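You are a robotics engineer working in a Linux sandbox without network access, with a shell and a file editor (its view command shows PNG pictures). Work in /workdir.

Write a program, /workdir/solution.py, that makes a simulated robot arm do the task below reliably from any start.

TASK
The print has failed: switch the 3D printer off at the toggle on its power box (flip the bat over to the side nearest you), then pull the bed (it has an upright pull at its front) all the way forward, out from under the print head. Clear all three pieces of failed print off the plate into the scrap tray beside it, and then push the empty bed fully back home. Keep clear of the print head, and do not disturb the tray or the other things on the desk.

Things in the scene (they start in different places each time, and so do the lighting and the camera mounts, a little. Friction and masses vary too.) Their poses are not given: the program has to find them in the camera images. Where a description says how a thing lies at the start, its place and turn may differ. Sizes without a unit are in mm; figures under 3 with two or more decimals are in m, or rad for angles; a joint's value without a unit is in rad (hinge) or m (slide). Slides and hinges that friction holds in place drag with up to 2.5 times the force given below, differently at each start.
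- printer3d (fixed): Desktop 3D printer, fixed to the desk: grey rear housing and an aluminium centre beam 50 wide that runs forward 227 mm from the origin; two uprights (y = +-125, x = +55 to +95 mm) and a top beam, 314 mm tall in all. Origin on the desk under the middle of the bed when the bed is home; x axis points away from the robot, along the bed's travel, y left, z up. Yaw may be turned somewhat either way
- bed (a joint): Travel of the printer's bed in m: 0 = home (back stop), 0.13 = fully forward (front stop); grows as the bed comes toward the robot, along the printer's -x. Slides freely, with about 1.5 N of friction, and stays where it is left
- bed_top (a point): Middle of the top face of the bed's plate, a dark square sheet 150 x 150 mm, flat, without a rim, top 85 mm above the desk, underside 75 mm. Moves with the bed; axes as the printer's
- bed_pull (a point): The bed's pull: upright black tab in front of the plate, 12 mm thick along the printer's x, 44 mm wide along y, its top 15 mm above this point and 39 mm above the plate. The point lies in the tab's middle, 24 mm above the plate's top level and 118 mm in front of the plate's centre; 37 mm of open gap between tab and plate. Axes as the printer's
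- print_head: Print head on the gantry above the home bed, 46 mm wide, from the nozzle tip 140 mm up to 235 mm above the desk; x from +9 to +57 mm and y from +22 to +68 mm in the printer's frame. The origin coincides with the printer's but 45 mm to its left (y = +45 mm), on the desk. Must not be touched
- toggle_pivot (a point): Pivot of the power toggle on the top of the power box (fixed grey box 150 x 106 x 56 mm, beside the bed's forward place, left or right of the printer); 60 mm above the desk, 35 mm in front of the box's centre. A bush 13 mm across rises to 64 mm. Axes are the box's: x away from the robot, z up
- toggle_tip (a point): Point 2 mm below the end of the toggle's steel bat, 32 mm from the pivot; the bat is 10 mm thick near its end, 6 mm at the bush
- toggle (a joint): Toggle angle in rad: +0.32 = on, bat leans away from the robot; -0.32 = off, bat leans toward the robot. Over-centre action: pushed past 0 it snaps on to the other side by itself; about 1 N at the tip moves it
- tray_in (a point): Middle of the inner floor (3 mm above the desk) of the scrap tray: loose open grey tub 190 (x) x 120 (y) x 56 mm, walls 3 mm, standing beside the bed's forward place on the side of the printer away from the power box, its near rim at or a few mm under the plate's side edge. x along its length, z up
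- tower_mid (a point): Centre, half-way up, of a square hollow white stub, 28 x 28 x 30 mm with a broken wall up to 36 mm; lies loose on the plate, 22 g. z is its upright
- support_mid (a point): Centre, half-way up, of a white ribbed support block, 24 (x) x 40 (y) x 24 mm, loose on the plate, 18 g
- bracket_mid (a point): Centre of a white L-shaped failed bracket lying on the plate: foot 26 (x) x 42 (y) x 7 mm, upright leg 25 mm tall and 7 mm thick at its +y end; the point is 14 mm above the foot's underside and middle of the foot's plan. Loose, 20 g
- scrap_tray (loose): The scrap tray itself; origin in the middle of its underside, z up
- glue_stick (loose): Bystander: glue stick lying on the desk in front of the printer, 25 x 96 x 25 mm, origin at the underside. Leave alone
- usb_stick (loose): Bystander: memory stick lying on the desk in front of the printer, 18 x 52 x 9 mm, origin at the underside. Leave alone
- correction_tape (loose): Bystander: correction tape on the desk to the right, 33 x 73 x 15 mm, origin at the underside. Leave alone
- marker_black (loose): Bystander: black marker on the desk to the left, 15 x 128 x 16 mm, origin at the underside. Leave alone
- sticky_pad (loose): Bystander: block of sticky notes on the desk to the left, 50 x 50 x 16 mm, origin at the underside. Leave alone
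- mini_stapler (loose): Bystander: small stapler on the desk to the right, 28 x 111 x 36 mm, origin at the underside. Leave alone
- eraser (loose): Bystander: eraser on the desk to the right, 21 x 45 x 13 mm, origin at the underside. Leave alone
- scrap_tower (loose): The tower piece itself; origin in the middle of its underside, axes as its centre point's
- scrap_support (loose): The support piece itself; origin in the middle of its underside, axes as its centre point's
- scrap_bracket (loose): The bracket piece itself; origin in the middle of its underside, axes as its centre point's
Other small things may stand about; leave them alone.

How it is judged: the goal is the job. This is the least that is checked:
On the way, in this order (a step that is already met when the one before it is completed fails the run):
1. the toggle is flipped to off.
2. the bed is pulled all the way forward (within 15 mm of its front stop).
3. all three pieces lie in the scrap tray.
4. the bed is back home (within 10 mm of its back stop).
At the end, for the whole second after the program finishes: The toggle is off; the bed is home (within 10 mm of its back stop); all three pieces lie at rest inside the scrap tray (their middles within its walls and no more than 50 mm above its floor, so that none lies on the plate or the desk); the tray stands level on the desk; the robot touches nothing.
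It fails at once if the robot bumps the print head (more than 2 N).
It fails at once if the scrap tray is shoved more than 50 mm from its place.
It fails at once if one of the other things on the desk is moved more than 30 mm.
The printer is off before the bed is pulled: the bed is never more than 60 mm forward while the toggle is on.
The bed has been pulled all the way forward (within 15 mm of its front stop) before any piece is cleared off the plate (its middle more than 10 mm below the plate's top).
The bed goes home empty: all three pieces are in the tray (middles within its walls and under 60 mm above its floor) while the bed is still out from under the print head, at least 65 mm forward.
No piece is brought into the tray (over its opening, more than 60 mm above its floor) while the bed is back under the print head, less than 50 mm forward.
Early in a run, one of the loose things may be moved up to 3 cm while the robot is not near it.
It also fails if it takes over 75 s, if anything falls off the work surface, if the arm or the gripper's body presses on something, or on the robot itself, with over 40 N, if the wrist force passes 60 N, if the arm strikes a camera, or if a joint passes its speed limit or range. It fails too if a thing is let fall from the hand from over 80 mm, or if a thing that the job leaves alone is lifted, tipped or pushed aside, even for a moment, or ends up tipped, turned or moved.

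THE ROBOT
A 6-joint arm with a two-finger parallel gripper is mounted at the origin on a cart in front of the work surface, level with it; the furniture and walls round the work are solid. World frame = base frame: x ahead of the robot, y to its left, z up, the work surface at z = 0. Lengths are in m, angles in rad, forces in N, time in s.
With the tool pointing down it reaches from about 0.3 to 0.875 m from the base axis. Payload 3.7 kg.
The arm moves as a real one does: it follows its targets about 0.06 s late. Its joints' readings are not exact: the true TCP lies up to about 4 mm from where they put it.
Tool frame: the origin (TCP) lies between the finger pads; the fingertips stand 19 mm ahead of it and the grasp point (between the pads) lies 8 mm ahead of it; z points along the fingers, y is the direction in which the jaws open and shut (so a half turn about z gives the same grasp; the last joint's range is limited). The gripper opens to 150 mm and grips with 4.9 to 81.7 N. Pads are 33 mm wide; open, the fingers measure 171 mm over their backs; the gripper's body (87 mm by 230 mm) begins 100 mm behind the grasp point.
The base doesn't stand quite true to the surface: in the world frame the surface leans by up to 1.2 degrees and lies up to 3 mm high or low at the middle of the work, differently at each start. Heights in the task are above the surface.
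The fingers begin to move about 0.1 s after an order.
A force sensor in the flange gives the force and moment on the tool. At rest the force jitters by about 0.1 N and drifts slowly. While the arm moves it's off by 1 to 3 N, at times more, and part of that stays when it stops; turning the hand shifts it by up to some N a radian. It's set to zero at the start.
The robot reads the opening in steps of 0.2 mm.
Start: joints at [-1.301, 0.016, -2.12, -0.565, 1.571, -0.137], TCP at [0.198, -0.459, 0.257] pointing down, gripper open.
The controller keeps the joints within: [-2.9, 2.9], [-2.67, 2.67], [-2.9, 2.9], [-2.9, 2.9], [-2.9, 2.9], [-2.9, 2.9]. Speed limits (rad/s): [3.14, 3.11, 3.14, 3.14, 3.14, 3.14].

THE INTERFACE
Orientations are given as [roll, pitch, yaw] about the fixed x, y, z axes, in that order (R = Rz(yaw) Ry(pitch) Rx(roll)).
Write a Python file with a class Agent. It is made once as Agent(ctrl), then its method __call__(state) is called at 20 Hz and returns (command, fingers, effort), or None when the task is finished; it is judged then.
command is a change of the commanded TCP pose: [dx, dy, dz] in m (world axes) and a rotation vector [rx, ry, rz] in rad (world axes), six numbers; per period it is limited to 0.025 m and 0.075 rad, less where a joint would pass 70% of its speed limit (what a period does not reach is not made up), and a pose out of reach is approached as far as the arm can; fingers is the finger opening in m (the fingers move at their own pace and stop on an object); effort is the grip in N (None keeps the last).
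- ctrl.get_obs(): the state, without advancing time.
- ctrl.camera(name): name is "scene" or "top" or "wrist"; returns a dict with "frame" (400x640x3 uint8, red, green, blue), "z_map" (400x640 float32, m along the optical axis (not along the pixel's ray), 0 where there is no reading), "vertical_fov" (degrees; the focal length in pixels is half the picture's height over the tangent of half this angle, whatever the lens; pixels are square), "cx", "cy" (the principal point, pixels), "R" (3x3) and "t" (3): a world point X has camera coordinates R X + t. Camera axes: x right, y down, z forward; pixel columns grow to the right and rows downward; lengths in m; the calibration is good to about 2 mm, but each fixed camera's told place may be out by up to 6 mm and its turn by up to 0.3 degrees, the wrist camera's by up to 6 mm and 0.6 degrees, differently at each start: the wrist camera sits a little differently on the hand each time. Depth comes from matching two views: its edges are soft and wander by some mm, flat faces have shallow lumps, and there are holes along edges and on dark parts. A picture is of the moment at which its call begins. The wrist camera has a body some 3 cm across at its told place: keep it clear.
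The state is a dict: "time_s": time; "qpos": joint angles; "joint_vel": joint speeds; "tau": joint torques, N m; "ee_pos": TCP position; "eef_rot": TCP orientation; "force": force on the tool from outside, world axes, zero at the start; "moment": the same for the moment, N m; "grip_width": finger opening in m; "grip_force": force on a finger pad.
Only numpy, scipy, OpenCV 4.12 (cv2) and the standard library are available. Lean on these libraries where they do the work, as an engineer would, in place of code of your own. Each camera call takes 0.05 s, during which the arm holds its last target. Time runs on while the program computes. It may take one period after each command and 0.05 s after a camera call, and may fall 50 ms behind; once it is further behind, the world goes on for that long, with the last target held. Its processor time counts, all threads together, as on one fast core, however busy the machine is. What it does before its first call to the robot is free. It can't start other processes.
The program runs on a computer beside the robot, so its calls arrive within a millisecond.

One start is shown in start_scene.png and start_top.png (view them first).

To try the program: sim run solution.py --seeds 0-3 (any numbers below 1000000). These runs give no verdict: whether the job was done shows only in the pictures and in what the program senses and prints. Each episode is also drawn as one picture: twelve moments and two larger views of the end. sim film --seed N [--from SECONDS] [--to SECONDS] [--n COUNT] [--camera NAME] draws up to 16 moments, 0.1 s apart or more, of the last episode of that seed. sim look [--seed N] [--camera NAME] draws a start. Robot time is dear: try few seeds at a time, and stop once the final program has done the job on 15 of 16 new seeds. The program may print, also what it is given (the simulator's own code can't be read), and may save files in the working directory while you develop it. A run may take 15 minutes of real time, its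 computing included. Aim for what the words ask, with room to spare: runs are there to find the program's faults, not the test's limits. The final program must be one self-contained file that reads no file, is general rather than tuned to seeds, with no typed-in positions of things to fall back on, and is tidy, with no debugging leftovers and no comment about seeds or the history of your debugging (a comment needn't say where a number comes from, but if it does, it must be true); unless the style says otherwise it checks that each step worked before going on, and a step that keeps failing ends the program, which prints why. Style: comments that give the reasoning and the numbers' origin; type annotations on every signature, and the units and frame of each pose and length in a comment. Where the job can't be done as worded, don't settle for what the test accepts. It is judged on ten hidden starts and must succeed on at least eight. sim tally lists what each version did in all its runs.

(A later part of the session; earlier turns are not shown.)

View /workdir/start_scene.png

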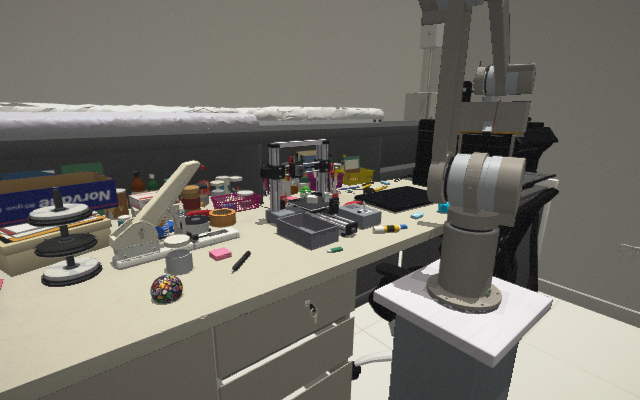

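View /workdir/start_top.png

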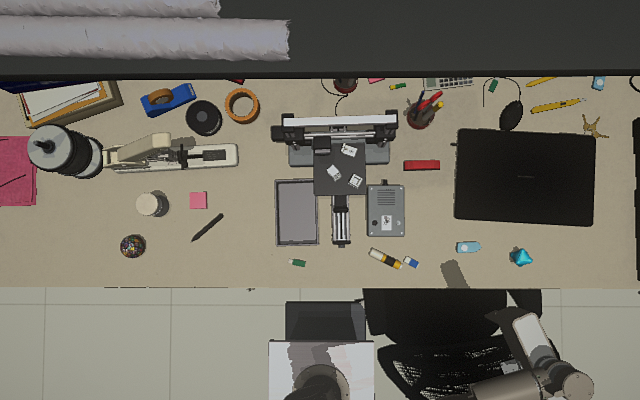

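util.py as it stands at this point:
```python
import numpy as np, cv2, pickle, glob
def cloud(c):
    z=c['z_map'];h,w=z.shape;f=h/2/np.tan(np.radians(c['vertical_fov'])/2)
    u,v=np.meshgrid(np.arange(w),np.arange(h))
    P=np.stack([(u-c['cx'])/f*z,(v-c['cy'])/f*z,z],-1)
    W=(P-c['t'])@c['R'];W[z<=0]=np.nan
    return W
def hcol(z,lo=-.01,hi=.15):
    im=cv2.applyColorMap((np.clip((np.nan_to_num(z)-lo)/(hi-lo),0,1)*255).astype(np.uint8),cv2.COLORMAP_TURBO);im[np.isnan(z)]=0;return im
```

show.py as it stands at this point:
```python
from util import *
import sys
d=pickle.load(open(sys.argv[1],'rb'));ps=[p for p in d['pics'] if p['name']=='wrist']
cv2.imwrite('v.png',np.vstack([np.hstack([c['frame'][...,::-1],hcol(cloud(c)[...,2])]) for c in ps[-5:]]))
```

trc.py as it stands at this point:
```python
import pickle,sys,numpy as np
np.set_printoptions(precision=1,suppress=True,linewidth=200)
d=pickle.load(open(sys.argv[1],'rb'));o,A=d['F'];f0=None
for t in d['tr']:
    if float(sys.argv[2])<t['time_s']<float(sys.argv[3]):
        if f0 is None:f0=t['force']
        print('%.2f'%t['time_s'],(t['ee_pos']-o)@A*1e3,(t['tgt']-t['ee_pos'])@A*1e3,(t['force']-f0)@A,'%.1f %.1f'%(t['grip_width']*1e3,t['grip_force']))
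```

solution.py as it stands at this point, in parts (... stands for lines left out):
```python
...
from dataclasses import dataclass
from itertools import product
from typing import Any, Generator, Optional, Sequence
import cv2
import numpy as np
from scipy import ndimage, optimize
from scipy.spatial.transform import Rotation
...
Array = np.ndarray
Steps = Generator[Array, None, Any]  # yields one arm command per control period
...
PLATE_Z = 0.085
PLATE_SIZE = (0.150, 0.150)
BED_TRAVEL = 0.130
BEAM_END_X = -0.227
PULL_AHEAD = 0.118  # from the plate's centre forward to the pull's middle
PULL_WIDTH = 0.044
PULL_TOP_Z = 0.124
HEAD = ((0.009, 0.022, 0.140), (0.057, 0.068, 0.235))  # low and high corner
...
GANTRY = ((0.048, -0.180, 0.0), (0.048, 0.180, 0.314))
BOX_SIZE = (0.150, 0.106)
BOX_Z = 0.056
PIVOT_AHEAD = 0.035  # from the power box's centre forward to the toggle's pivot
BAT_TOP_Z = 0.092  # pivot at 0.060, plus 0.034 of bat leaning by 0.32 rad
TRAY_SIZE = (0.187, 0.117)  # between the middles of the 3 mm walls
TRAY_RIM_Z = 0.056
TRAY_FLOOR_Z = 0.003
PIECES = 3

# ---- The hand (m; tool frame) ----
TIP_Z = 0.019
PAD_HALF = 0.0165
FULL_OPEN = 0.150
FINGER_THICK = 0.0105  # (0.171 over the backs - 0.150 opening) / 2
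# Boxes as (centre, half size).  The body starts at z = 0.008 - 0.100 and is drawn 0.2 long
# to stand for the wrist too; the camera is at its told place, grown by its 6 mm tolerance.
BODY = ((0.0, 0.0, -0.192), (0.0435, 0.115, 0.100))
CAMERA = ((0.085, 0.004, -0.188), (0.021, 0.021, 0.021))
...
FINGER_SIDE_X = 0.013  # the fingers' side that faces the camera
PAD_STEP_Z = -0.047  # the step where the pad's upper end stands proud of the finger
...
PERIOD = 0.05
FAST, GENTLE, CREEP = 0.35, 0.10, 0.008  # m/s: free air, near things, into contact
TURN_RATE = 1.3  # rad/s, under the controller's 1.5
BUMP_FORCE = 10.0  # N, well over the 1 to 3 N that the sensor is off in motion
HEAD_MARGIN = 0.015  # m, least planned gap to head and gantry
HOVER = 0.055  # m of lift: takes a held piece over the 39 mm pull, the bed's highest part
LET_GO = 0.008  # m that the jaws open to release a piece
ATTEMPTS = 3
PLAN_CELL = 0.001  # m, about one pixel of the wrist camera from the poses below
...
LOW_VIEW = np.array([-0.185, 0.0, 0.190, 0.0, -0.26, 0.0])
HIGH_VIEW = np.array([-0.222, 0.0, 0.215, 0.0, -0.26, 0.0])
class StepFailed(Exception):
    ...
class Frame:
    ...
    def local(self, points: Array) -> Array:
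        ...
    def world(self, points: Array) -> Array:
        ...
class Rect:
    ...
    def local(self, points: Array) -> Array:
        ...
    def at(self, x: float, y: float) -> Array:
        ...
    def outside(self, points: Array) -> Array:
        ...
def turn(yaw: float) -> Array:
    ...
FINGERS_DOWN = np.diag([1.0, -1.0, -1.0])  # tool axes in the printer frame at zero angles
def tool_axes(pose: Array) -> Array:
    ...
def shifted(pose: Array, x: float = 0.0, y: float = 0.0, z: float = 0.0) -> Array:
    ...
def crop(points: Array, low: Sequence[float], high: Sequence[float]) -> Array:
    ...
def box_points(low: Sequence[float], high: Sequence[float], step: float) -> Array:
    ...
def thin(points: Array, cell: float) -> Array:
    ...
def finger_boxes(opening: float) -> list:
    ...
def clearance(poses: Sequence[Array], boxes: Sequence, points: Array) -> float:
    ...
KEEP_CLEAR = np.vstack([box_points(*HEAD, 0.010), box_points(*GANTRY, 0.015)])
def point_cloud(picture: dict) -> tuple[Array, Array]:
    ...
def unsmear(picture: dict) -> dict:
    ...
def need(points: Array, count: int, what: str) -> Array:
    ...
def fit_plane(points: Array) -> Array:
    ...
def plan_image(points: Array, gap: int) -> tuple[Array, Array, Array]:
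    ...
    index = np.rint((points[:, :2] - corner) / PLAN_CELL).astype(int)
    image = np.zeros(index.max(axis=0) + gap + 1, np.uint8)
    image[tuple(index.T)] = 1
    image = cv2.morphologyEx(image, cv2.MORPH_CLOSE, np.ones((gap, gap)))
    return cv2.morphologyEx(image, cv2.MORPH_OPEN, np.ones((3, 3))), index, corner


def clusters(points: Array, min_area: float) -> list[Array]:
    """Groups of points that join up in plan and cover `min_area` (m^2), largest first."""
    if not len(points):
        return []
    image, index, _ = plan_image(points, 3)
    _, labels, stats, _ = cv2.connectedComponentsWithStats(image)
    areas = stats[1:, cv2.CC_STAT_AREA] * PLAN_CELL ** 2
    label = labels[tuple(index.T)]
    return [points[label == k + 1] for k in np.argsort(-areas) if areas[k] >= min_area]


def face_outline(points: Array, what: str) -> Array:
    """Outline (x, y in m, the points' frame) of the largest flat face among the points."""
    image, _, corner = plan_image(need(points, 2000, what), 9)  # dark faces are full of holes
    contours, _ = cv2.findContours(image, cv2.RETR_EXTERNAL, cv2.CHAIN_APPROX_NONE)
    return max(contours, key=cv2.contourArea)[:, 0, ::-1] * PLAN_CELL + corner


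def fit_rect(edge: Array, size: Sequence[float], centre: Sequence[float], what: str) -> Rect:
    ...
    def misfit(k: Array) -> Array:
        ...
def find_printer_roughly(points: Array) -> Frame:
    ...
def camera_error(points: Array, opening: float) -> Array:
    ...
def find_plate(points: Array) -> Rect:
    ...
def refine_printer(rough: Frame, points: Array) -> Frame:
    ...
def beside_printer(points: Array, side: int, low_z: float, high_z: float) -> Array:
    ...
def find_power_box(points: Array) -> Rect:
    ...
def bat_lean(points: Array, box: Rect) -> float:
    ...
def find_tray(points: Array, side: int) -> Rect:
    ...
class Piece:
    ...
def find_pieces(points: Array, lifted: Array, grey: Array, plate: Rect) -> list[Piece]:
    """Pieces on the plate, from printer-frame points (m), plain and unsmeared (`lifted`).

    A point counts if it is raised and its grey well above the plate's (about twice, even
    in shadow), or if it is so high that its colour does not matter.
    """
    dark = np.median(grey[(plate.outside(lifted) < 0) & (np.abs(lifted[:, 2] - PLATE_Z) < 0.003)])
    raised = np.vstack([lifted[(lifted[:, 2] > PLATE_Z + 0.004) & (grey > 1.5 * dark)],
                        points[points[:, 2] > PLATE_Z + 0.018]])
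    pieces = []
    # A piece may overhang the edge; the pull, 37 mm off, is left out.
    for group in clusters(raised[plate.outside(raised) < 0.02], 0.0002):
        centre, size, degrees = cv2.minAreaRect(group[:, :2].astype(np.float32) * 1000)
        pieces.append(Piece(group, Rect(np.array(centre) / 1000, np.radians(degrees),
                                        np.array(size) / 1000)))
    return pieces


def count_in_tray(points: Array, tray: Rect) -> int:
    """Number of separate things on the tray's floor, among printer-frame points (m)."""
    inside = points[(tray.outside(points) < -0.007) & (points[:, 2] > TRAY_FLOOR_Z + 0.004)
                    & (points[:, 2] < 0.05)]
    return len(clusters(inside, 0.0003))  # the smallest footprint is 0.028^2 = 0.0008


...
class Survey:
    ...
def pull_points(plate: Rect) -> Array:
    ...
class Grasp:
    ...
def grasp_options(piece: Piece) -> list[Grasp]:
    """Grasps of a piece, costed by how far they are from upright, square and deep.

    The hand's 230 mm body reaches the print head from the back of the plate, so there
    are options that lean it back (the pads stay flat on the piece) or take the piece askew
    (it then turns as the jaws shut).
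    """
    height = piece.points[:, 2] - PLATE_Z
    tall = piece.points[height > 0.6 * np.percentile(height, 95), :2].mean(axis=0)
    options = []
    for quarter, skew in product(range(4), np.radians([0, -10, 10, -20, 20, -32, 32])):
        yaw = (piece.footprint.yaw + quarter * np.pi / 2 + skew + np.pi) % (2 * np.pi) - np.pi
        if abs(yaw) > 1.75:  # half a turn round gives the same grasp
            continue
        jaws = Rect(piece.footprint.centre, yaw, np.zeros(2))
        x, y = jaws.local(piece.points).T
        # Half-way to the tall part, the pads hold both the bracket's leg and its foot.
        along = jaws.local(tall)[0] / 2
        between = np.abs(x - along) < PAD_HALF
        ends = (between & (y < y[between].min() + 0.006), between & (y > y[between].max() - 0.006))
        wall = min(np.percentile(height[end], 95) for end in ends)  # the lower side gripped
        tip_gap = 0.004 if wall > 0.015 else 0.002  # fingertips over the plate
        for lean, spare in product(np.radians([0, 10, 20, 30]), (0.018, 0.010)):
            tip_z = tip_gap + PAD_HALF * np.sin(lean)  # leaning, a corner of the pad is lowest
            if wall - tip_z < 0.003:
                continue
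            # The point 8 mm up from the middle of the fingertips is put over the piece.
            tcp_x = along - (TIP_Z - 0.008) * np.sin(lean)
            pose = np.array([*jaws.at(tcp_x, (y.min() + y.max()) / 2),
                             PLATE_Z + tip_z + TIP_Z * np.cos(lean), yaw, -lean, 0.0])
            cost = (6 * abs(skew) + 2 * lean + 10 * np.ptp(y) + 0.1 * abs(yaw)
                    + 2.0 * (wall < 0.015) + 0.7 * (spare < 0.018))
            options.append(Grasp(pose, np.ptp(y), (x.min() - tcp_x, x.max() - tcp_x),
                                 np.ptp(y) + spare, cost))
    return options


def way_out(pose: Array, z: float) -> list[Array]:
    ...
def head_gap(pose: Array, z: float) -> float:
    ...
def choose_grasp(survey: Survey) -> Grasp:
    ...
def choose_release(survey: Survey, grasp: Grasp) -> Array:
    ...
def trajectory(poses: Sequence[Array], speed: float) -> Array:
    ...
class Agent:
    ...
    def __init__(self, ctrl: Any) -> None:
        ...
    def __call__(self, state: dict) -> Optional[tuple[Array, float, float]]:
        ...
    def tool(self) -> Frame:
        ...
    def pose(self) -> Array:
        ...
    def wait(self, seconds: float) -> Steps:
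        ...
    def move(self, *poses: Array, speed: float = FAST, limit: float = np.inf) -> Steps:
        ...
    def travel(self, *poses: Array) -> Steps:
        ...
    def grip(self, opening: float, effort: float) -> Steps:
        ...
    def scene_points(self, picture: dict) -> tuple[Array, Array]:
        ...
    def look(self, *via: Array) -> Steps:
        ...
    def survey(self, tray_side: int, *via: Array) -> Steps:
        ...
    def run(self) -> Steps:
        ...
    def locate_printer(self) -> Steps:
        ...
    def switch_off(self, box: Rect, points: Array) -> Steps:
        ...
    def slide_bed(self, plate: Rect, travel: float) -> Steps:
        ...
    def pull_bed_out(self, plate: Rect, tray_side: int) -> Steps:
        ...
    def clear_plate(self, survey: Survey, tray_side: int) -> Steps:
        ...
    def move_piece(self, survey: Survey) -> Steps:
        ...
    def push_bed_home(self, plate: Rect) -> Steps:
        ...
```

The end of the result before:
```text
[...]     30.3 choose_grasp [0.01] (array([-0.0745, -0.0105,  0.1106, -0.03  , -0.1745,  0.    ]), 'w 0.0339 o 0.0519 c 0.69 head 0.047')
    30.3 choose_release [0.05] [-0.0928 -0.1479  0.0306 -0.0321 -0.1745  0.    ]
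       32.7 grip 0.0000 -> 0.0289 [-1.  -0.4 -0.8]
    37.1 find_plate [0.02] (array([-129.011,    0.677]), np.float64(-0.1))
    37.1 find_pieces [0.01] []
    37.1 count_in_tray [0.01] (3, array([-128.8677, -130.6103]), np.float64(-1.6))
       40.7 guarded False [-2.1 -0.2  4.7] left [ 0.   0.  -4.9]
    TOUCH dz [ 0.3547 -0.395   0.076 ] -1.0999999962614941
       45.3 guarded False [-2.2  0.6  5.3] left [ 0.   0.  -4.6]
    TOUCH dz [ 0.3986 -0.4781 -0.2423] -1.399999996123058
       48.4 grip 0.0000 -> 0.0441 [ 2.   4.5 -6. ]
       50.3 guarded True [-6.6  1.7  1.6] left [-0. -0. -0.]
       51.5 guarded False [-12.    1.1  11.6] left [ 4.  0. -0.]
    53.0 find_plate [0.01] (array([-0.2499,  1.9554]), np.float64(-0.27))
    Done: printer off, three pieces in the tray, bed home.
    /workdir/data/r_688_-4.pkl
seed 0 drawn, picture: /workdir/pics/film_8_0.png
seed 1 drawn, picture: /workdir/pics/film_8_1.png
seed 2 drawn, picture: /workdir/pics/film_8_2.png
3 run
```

```bash
cd /workdir; cat > show.py <<'E'
from util import *
import sys
rows=[]
for fn in sys.argv[1:]:
    d=pickle.load(open(fn,'rb'));ps=[p for p in d['pics'] if p['name']=='wrist']
    k=min(6,len(ps)-1);s=np.s_[0:270,120:520]
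    rows.append(np.hstack([ps[3]['frame'][s][...,::-1],ps[k]['frame'][s][...,::-1],hcol(cloud(ps[k])[...,2])[s]]))
cv2.imwrite('v.png',cv2.resize(np.vstack(rows),None,fx=1.6,fy=1.6,interpolation=cv2.INTER_CUBIC))
E
python3 show.py data/r_672_6.pkl data/r_691_-16.pkl data/r_688_-4.pkl; python3 trc.py data/r_691_-16.pkl 26 28
```

View /workdir/v.png

```text
26.02 [-165.3 -117.5   49.1] [-0.5  0.6 -6.1] [0. 0. 0.] 28.0 15.0
26.07 [-165.3 -117.5   44.1] [-0.5  0.5 -5.9] [ 1.4 -0.3  0. ] 28.0 15.0
26.12 [-165.3 -117.4   39.2] [-0.4  0.5 -5.2] [ 0.2 -0.2 -1.1] 28.0 15.0
26.17 [-165.5 -117.2   34.7] [-0.2  0.3 -3.8] [ 0.5  0.7 -1. ] 28.0 15.0
26.22 [-165.9 -117.1   31. ] [ 0.1  0.2 -2. ] [ 0.9  0.3 -1.2] 28.0 15.0
26.27 [-166.1 -117.    28.6] [ 0.4  0.1 -0.4] [ 0.8 -0.4 -1.2] 28.0 15.0
26.32 [-166.1 -117.1   27.8] [0.4 0.1 0.2] [ 0.8 -0.1 -0.9] 28.0 15.0
26.37 [-165.9 -117.2   27.9] [0.2 0.3 0.1] [ 0.7  0.1 -0.2] 28.0 15.0
26.42 [-165.9 -117.2   28. ] [0.1 0.3 0. ] [ 0.2 -0.1 -0.6] 28.0 15.0
26.47 [-165.8 -117.3   28.1] [ 0.1  0.4 -0.1] [ 0.3  0.2 -0.9] 28.0 15.0
26.52 [-165.8 -117.4   28.3] [-0.   0.4 -0.3] [ 0.6  0.1 -0.4] 31.7 0.0
26.57 [-165.7 -117.4   28.5] [-0.1  0.5 -0.5] [ 0.5  0.1 -0.6] 34.5 0.0
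26.62 [-165.7 -117.4   28.6] [-0.1  0.5 -0.6] [ 0.5  0.  -0.6] 35.4 0.0
26.67 [-165.7 -117.5   28.7] [-0.1  0.5 -0.3] [ 0.3 -0.1 -0.4] 35.8 0.0
26.72 [-165.5 -117.5   29.2] [-0.3  0.6  0.8] [ 0.2  0.1 -0.8] 36.0 0.0
26.77 [-165.9 -117.4   30.3] [0.1 0.4 3.4] [ 0.3 -0.4 -0.6] 36.0 0.0
26.82 [-166.7 -116.9   32.9] [ 1.  -0.   7.1] [-0.3 -0.4 -2.1] 36.0 0.0
26.87 [-167.4 -116.6   38.2] [ 1.6 -0.3  9.8] [-0.   0.2 -2.1] 36.0 0.0
26.92 [-167.3 -116.7   46.1] [ 1.5 -0.2 10. ] [-0.4  0.7 -0.9] 36.0 0.0
26.97 [-166.6 -117.2   55.2] [0.8 0.3 7.1] [-0.   0.4 -0.1] 36.0 0.0
27.02 [-165.6 -117.8   63.4] [-0.2  0.9  2.6] [0.7 0.4 1.4] 36.0 0.0
27.07 [-164.7 -118.3   69.1] [-1.1  1.4 -1.5] [0.2 0.4 1.2] 36.0 0.0
27.12 [-164.4 -118.5   71.4] [-1.3  1.6 -3.4] [ 0.3 -0.3  0.8] 36.0 0.0
27.17 [-164.9 -118.3   71.1] [-0.9  1.3 -3.1] [-0.1 -0.  -0.8] 36.0 0.0
27.22 [-165.3 -118.    70.3] [-0.5  1.1 -1.7] [ 0.6 -0.2 -0.7] 36.0 0.0
27.27 [-166.  -117.6   69.6] [0.2 0.7 1.9] [ 0.6 -0.1 -0.8] 36.0 0.0
27.32 [-167.3 -116.9   70. ] [ 1.6 -0.   8.1] [ 0.6 -0.2 -2. ] 32.1 0.0
27.37 [-168.6 -116.2   74. ] [ 2.8 -0.7 15. ] [-0.2 -0.  -3.2] 25.0 0.0
27.42 [-169.3 -115.9   83.1] [ 3.5 -1.  20.6] [ 0.4  0.2 -2.6] 16.7 0.0
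27.47 [-169.3 -116.    97.1] [ 3.5 -0.8 23.1] [-0.4  0.1 -3.9] 8.2 0.0
27.52 [-168.5 -116.5  114.6] [ 2.5  0.  21.4] [ 0.4 -0.9 -0.1] 2.8 0.0
27.57 [-167.4 -117.   133. ] [ 0.6  1.5 16.1] [ 0.4 -0.2  0.3] 1.1 0.0
27.62 [-166.4 -117.   149.4] [-1.5  3.4  9.3] [1.1 0.2 2.4] 0.4 0.0
27.67 [-166.4 -116.1  161.5] [-3.2  5.1  3.2] [ 1.9 -1.4  2.4] 0.4 0.0
27.72 [-167.4 -113.9  168.9] [-4.2  6.1 -0.7] [0.8 0.4 1. ] 0.4 0.0
27.77 [-169.7 -110.5  172.1] [-4.2  6.2 -1.6] [ 1.1 -0.1 -0.1] 0.4 0.0
27.82 [-172.8 -106.4  173.1] [-3.4  5.6 -0.4] [0.9 0.2 0.6] 0.4 0.0
27.87 [-175.9 -102.2  173.6] [-2.6  4.9  1.2] [ 1.   0.8 -1.2] 0.4 0.0
27.92 [-178.7  -98.2  174.6] [-2.1  4.5  2.3] [ 1.5  0.8 -0.6] 0.4 0.0
27.97 [-181.2  -94.5  176.2] [-1.9  4.3  2.8] [ 2.5  1.4 -0.5] 0.4 0.0
```

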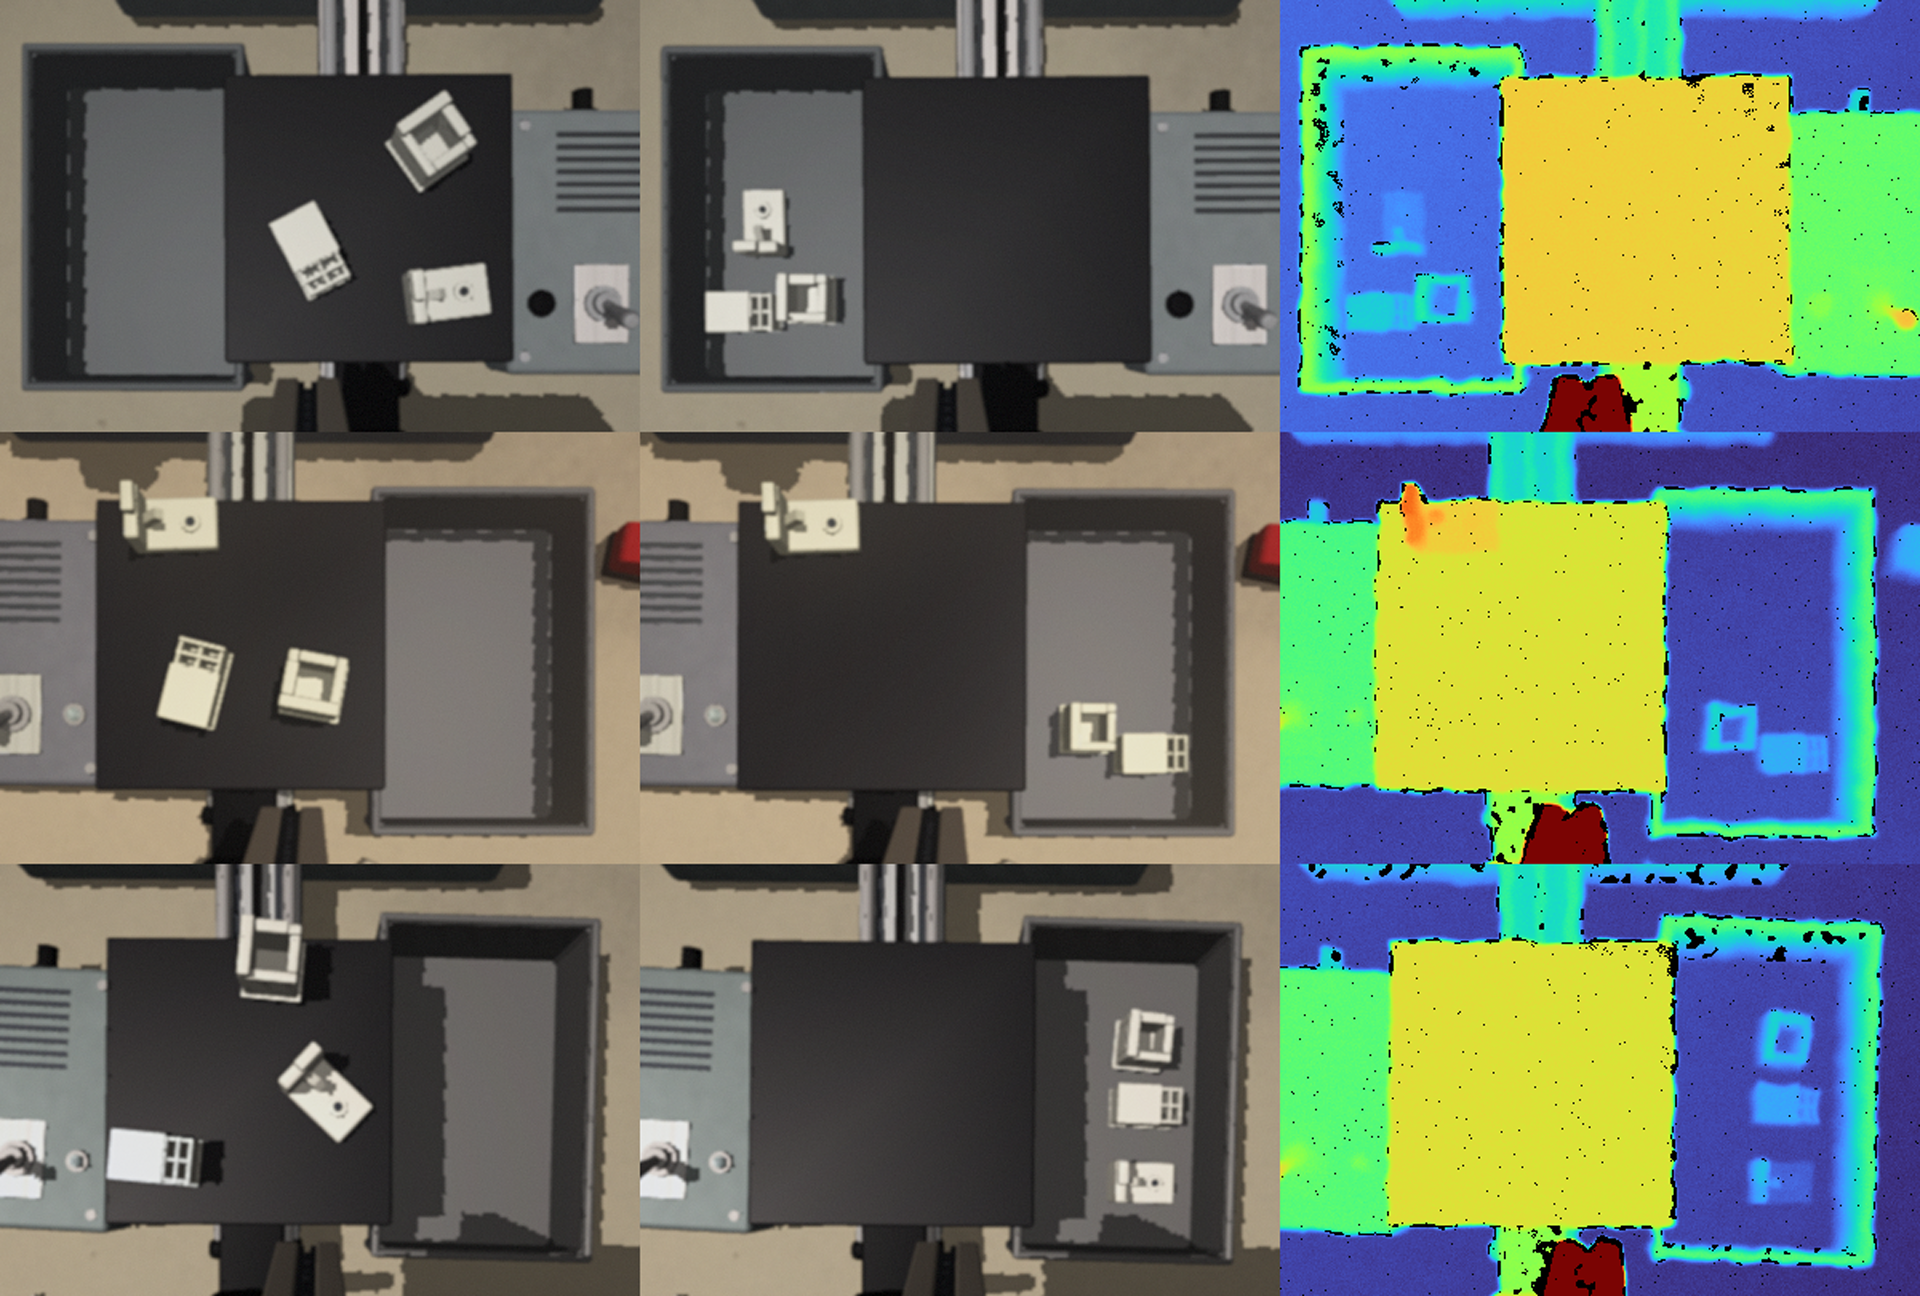

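```bash
cd /workdir; cat > t4.py <<'E'
from util import *
import solution as S
from solution import *
class C:
    def __init__(s,st):s.st=st
    def get_obs(s):return s.st
oc=S.clusters
def cl(p,*a):
    r=oc(p,*a);print([int(plan_image(g,3)[0].sum()) for g in r],end=' ');return r
S.clusters=cl
for fn in sorted(glob.glob('data/r_*')):
    d=pickle.load(open(fn,'rb'));print(fn)
    for p in d['pics']:
        if p['name']=='wrist' and p['st']['grip_width']<.003:
            a=Agent(C(p['st']));a.printer=Frame(*d['F']);a.camera_error=d['e'];P,_=a.scene_points(p)
            pl=find_plate(P);t=find_tray(P,int(np.sign(a.pose()[1])));find_pieces(P,*a.scene_points(unsmear(p)),pl);n=count_in_tray(P,t)
            f=P[(t.outside(P)<-.01)&(P[:,2]<.007)];print(n,np.percentile(f[:,2]*1e3,[5,50,95]).round(1))
E
python3 t4.py
```

```text
data/r_670_8.pkl
[1142, 1107, 1043] [] 0 [0.4 1.8 3.3]
[1163, 1034] [1137] 1 [0.4 1.8 3.3]
[1168] [1151, 1072] 2 [0.4 1.9 3.6]
data/r_672_6.pkl
[1170, 1107, 1035] [] 0 [0.5 1.9 3.3]
[1137, 1028] [1048] 1 [0.4 1.9 3.4]
[1159] [2285] 1 [0.4 1.9 3.5]
[] [2242, 1057] 2 [0.5 1.9 4. ]
data/r_688_-4.pkl
[1247, 1106, 1052] [] 0 [0.2 1.7 3.1]
[1200, 1025] [1121] 1 [0.2 1.7 3.3]
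[1037] [1232, 1081] 2 [0.2 1.7 3.5]
[] [1145, 1072, 1079] 3 [0.3 1.8 4. ]
data/r_691_-16.pkl
[1253, 1065, 958] [] 0 [0.  1.4 2.8]
[1248, 964] [1162] 1 [-0.   1.4  2.9]
[1264] [2255] 1 [-0.   1.4  3. ]
```

```bash
cd /workdir; cat > ed.py <<'E'
s=open('solution.py').read()
def rep(a,b):
    global s
    assert s.count(a)==1,(s.count(a),a)
    s=s.replace(a,b)
def between(a,b,new):
    global s
    i=s.index(a);j=s.index(b,i);s=s[:i]+new+s[j:]
def save(): open('solution.py','w').write(s)
E
python3 - <<'E'
from ed import *
between("def clusters(","def face_outline",'''def group_pieces(points: Array) -> list[Array]:
    """Sort printer-frame points (m) on pieces into one group for each piece.

    Close neighbours join up in plan, so a patch is split into as many as its area holds.
    """
    if not len(points):
        return []
    image, index, _ = plan_image(points, 3)
    patches, labels, stats, _ = cv2.connectedComponentsWithStats(image)
    groups = []
    for k in range(1, patches):
        share = stats[k, cv2.CC_STAT_AREA] * PLAN_CELL ** 2 / PIECE_AREA
        if share < 0.25:  # depth noise
            continue
        patch, count = points[labels[tuple(index.T)] == k], max(1, round(share))
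        _, part, _ = cv2.kmeans(patch[:, :2].astype(np.float32), count, None,
                                (cv2.TERM_CRITERIA_MAX_ITER, 20, 0), 3, cv2.KMEANS_PP_CENTERS)
        groups += [patch[part.ravel() == i] for i in range(count)]
    return groups


''')
rep("clusters(raised[plate.outside(raised) < 0.02], 0.0002)","group_pieces(raised[plate.outside(raised) < 0.02])")
between("    return len(clusters(inside","\n","    return len(group_pieces(inside))")
rep("Number of separate things on","Number of pieces on")
rep("PIECES = 3\n","PIECES = 3\nPIECE_AREA = 0.0011  # m^2; each piece covers 950 to 1270 mm^2 in the wrist camera's depth\n")
rep("np.radians([0, 10, 20, 30])","np.radians([0, 5, 10, 17, 24, 32])")
rep("if wall - tip_z < 0.003:","if wall - tip_z < 0.002:")
save()
E
cat > mc.py <<'E'
from solution import *
import time,collections
rng=np.random.default_rng(1)
def mk(kind,c,a):
    sx,sy,h=[(.032,.032,.032),(.027,.043,.024),(.028,.044,.007)][kind]
    P=box_points((-sx/2,-sy/2,h),(sx/2,sy/2,h),.001)
    if kind==2:P[P[:,1]>.014,2]=.025
    return Piece(P@turn(a).T+[*c,PLATE_Z],Rect(np.array(c),a,np.array([sx,sy])))
plate=Rect(np.array([-.13,0]),0,np.array([.15,.15]));C=collections.Counter();tm=0
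for it in range(200):
    ps=[]
    for k in range(3):
        while 1:
            p=mk(k,plate.centre+rng.uniform(-.065,.065,2),rng.uniform(-3.14,3.14))
            if plate.outside(p.points).max()<.004 and all(q.footprint.outside(p.points).min()>.006 for q in ps):break
        p.k=k;ps.append(p)
    side=rng.choice([-1,1]);a=rng.uniform(0,6.28);r=rng.choice([0,.03])
    tray=Rect(np.array([-.128+r*np.cos(a),side*.131+r*np.sin(a)]),rng.uniform(-.05,.05),np.array(TRAY_SIZE))
    W=box_points((-.096,-.061,.008),(.096,.061,.056),.004);W=W[(abs(W[:,0])>.09)|(abs(W[:,1])>.055)]@turn(tray.yaw).T+[*tray.centre,0]
    O=np.vstack([W[plate.outside(W)>0],box_points((-.205,-.075,.085),(-.055,.075,.085),.004),pull_points(plate)])
    try:
        while ps:
            s=Survey(plate,tray,ps,0,np.vstack([O]+[thin(p.points,.004) for p in ps]));t=time.time()
            g=choose_grasp(s);R=choose_release(s,g);tm=max(tm,time.time()-t)
            p=min(ps,key=lambda p:np.linalg.norm(p.footprint.centre-g.pose[:2]));ps=[q for q in ps if q is not p]
            sk=round(abs((np.degrees(g.pose[3]-p.footprint.yaw)+45)%90-45))
            C[('k',p.k,'skew',sk,'lean',round(-np.degrees(g.pose[4])),'wide',bool(g.width>.04))]+=1
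            C['drop',round(R[2]-g.pose[2]+.082,3)]+=1
            Q=thin((p.points-g.pose[:3])@turn(R[3]-g.pose[3]).T+[*R[:2],g.pose[2]-.082],.004);O=np.vstack([O,Q])
    except StepFailed as e: print(e,tray.centre,[(p.k,p.footprint.centre.round(3),round(p.footprint.yaw,2)) for p in ps])
for k in sorted(C,key=str):print(k,C[k])
print(tm)
E
OPENBLAS_NUM_THREADS=1 python3 mc.py
```

```text
there is no free place in the tray that the hand can reach [-0.10664165  0.10993294] [(0, array([-0.118, -0.031]), 2.13)]
there is no free place in the tray that the hand can reach [-0.11496819 -0.10397831] [(2, array([-0.174, -0.016]), -1.15)]
there is no free place in the tray that the hand can reach [-0.10157375  0.11679953] [(0, array([-0.116, -0.037]), 1.23)]
there is no free place in the tray that the hand can reach [-0.10627483  0.11031143] [(2, array([-0.095, -0.05 ]), 0.39)]
there is no free place in the tray that the hand can reach [-0.12098975  0.10183056] [(2, array([-0.132,  0.027]), -1.23)]
('drop', np.float64(0.002)) 587
('drop', np.float64(0.025)) 8
('k', 0, 'skew', 0, 'lean', 0, 'wide', False) 160
('k', 0, 'skew', 0, 'lean', 10, 'wide', False) 6
('k', 0, 'skew', 0, 'lean', 17, 'wide', False) 4
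('k', 0, 'skew', 0, 'lean', 24, 'wide', False) 2
('k', 0, 'skew', 0, 'lean', 32, 'wide', False) 1
('k', 0, 'skew', 0, 'lean', 5, 'wide', False) 23
('k', 0, 'skew', 10, 'lean', 10, 'wide', False) 1
('k', 0, 'skew', 20, 'lean', 0, 'wide', True) 1
('k', 1, 'skew', 0, 'lean', 0, 'wide', False) 126
('k', 1, 'skew', 0, 'lean', 0, 'wide', True) 42
('k', 1, 'skew', 0, 'lean', 10, 'wide', False) 3
('k', 1, 'skew', 0, 'lean', 10, 'wide', True) 1
('k', 1, 'skew', 0, 'lean', 17, 'wide', False) 2
('k', 1, 'skew', 0, 'lean', 17, 'wide', True) 3
('k', 1, 'skew', 0, 'lean', 24, 'wide', True) 3
('k', 1, 'skew', 0, 'lean', 32, 'wide', False) 1
('k', 1, 'skew', 0, 'lean', 32, 'wide', True) 2
('k', 1, 'skew', 0, 'lean', 5, 'wide', False) 6
('k', 1, 'skew', 0, 'lean', 5, 'wide', True) 9
('k', 1, 'skew', 10, 'lean', 10, 'wide', True) 1
('k', 1, 'skew', 20, 'lean', 24, 'wide', True) 1
('k', 2, 'skew', 0, 'lean', 0, 'wide', False) 133
('k', 2, 'skew', 0, 'lean', 0, 'wide', True) 7
('k', 2, 'skew', 0, 'lean', 10, 'wide', False) 5
('k', 2, 'skew', 0, 'lean', 10, 'wide', True) 2
('k', 2, 'skew', 0, 'lean', 17, 'wide', False) 14
('k', 2, 'skew', 0, 'lean', 24, 'wide', False) 6
('k', 2, 'skew', 0, 'lean', 32, 'wide', False) 10
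('k', 2, 'skew', 0, 'lean', 5, 'wide', False) 11
('k', 2, 'skew', 0, 'lean', 5, 'wide', True) 8
('k', 2, 'skew', 10, 'lean', 24, 'wide', False) 1
0.14925289154052734
```

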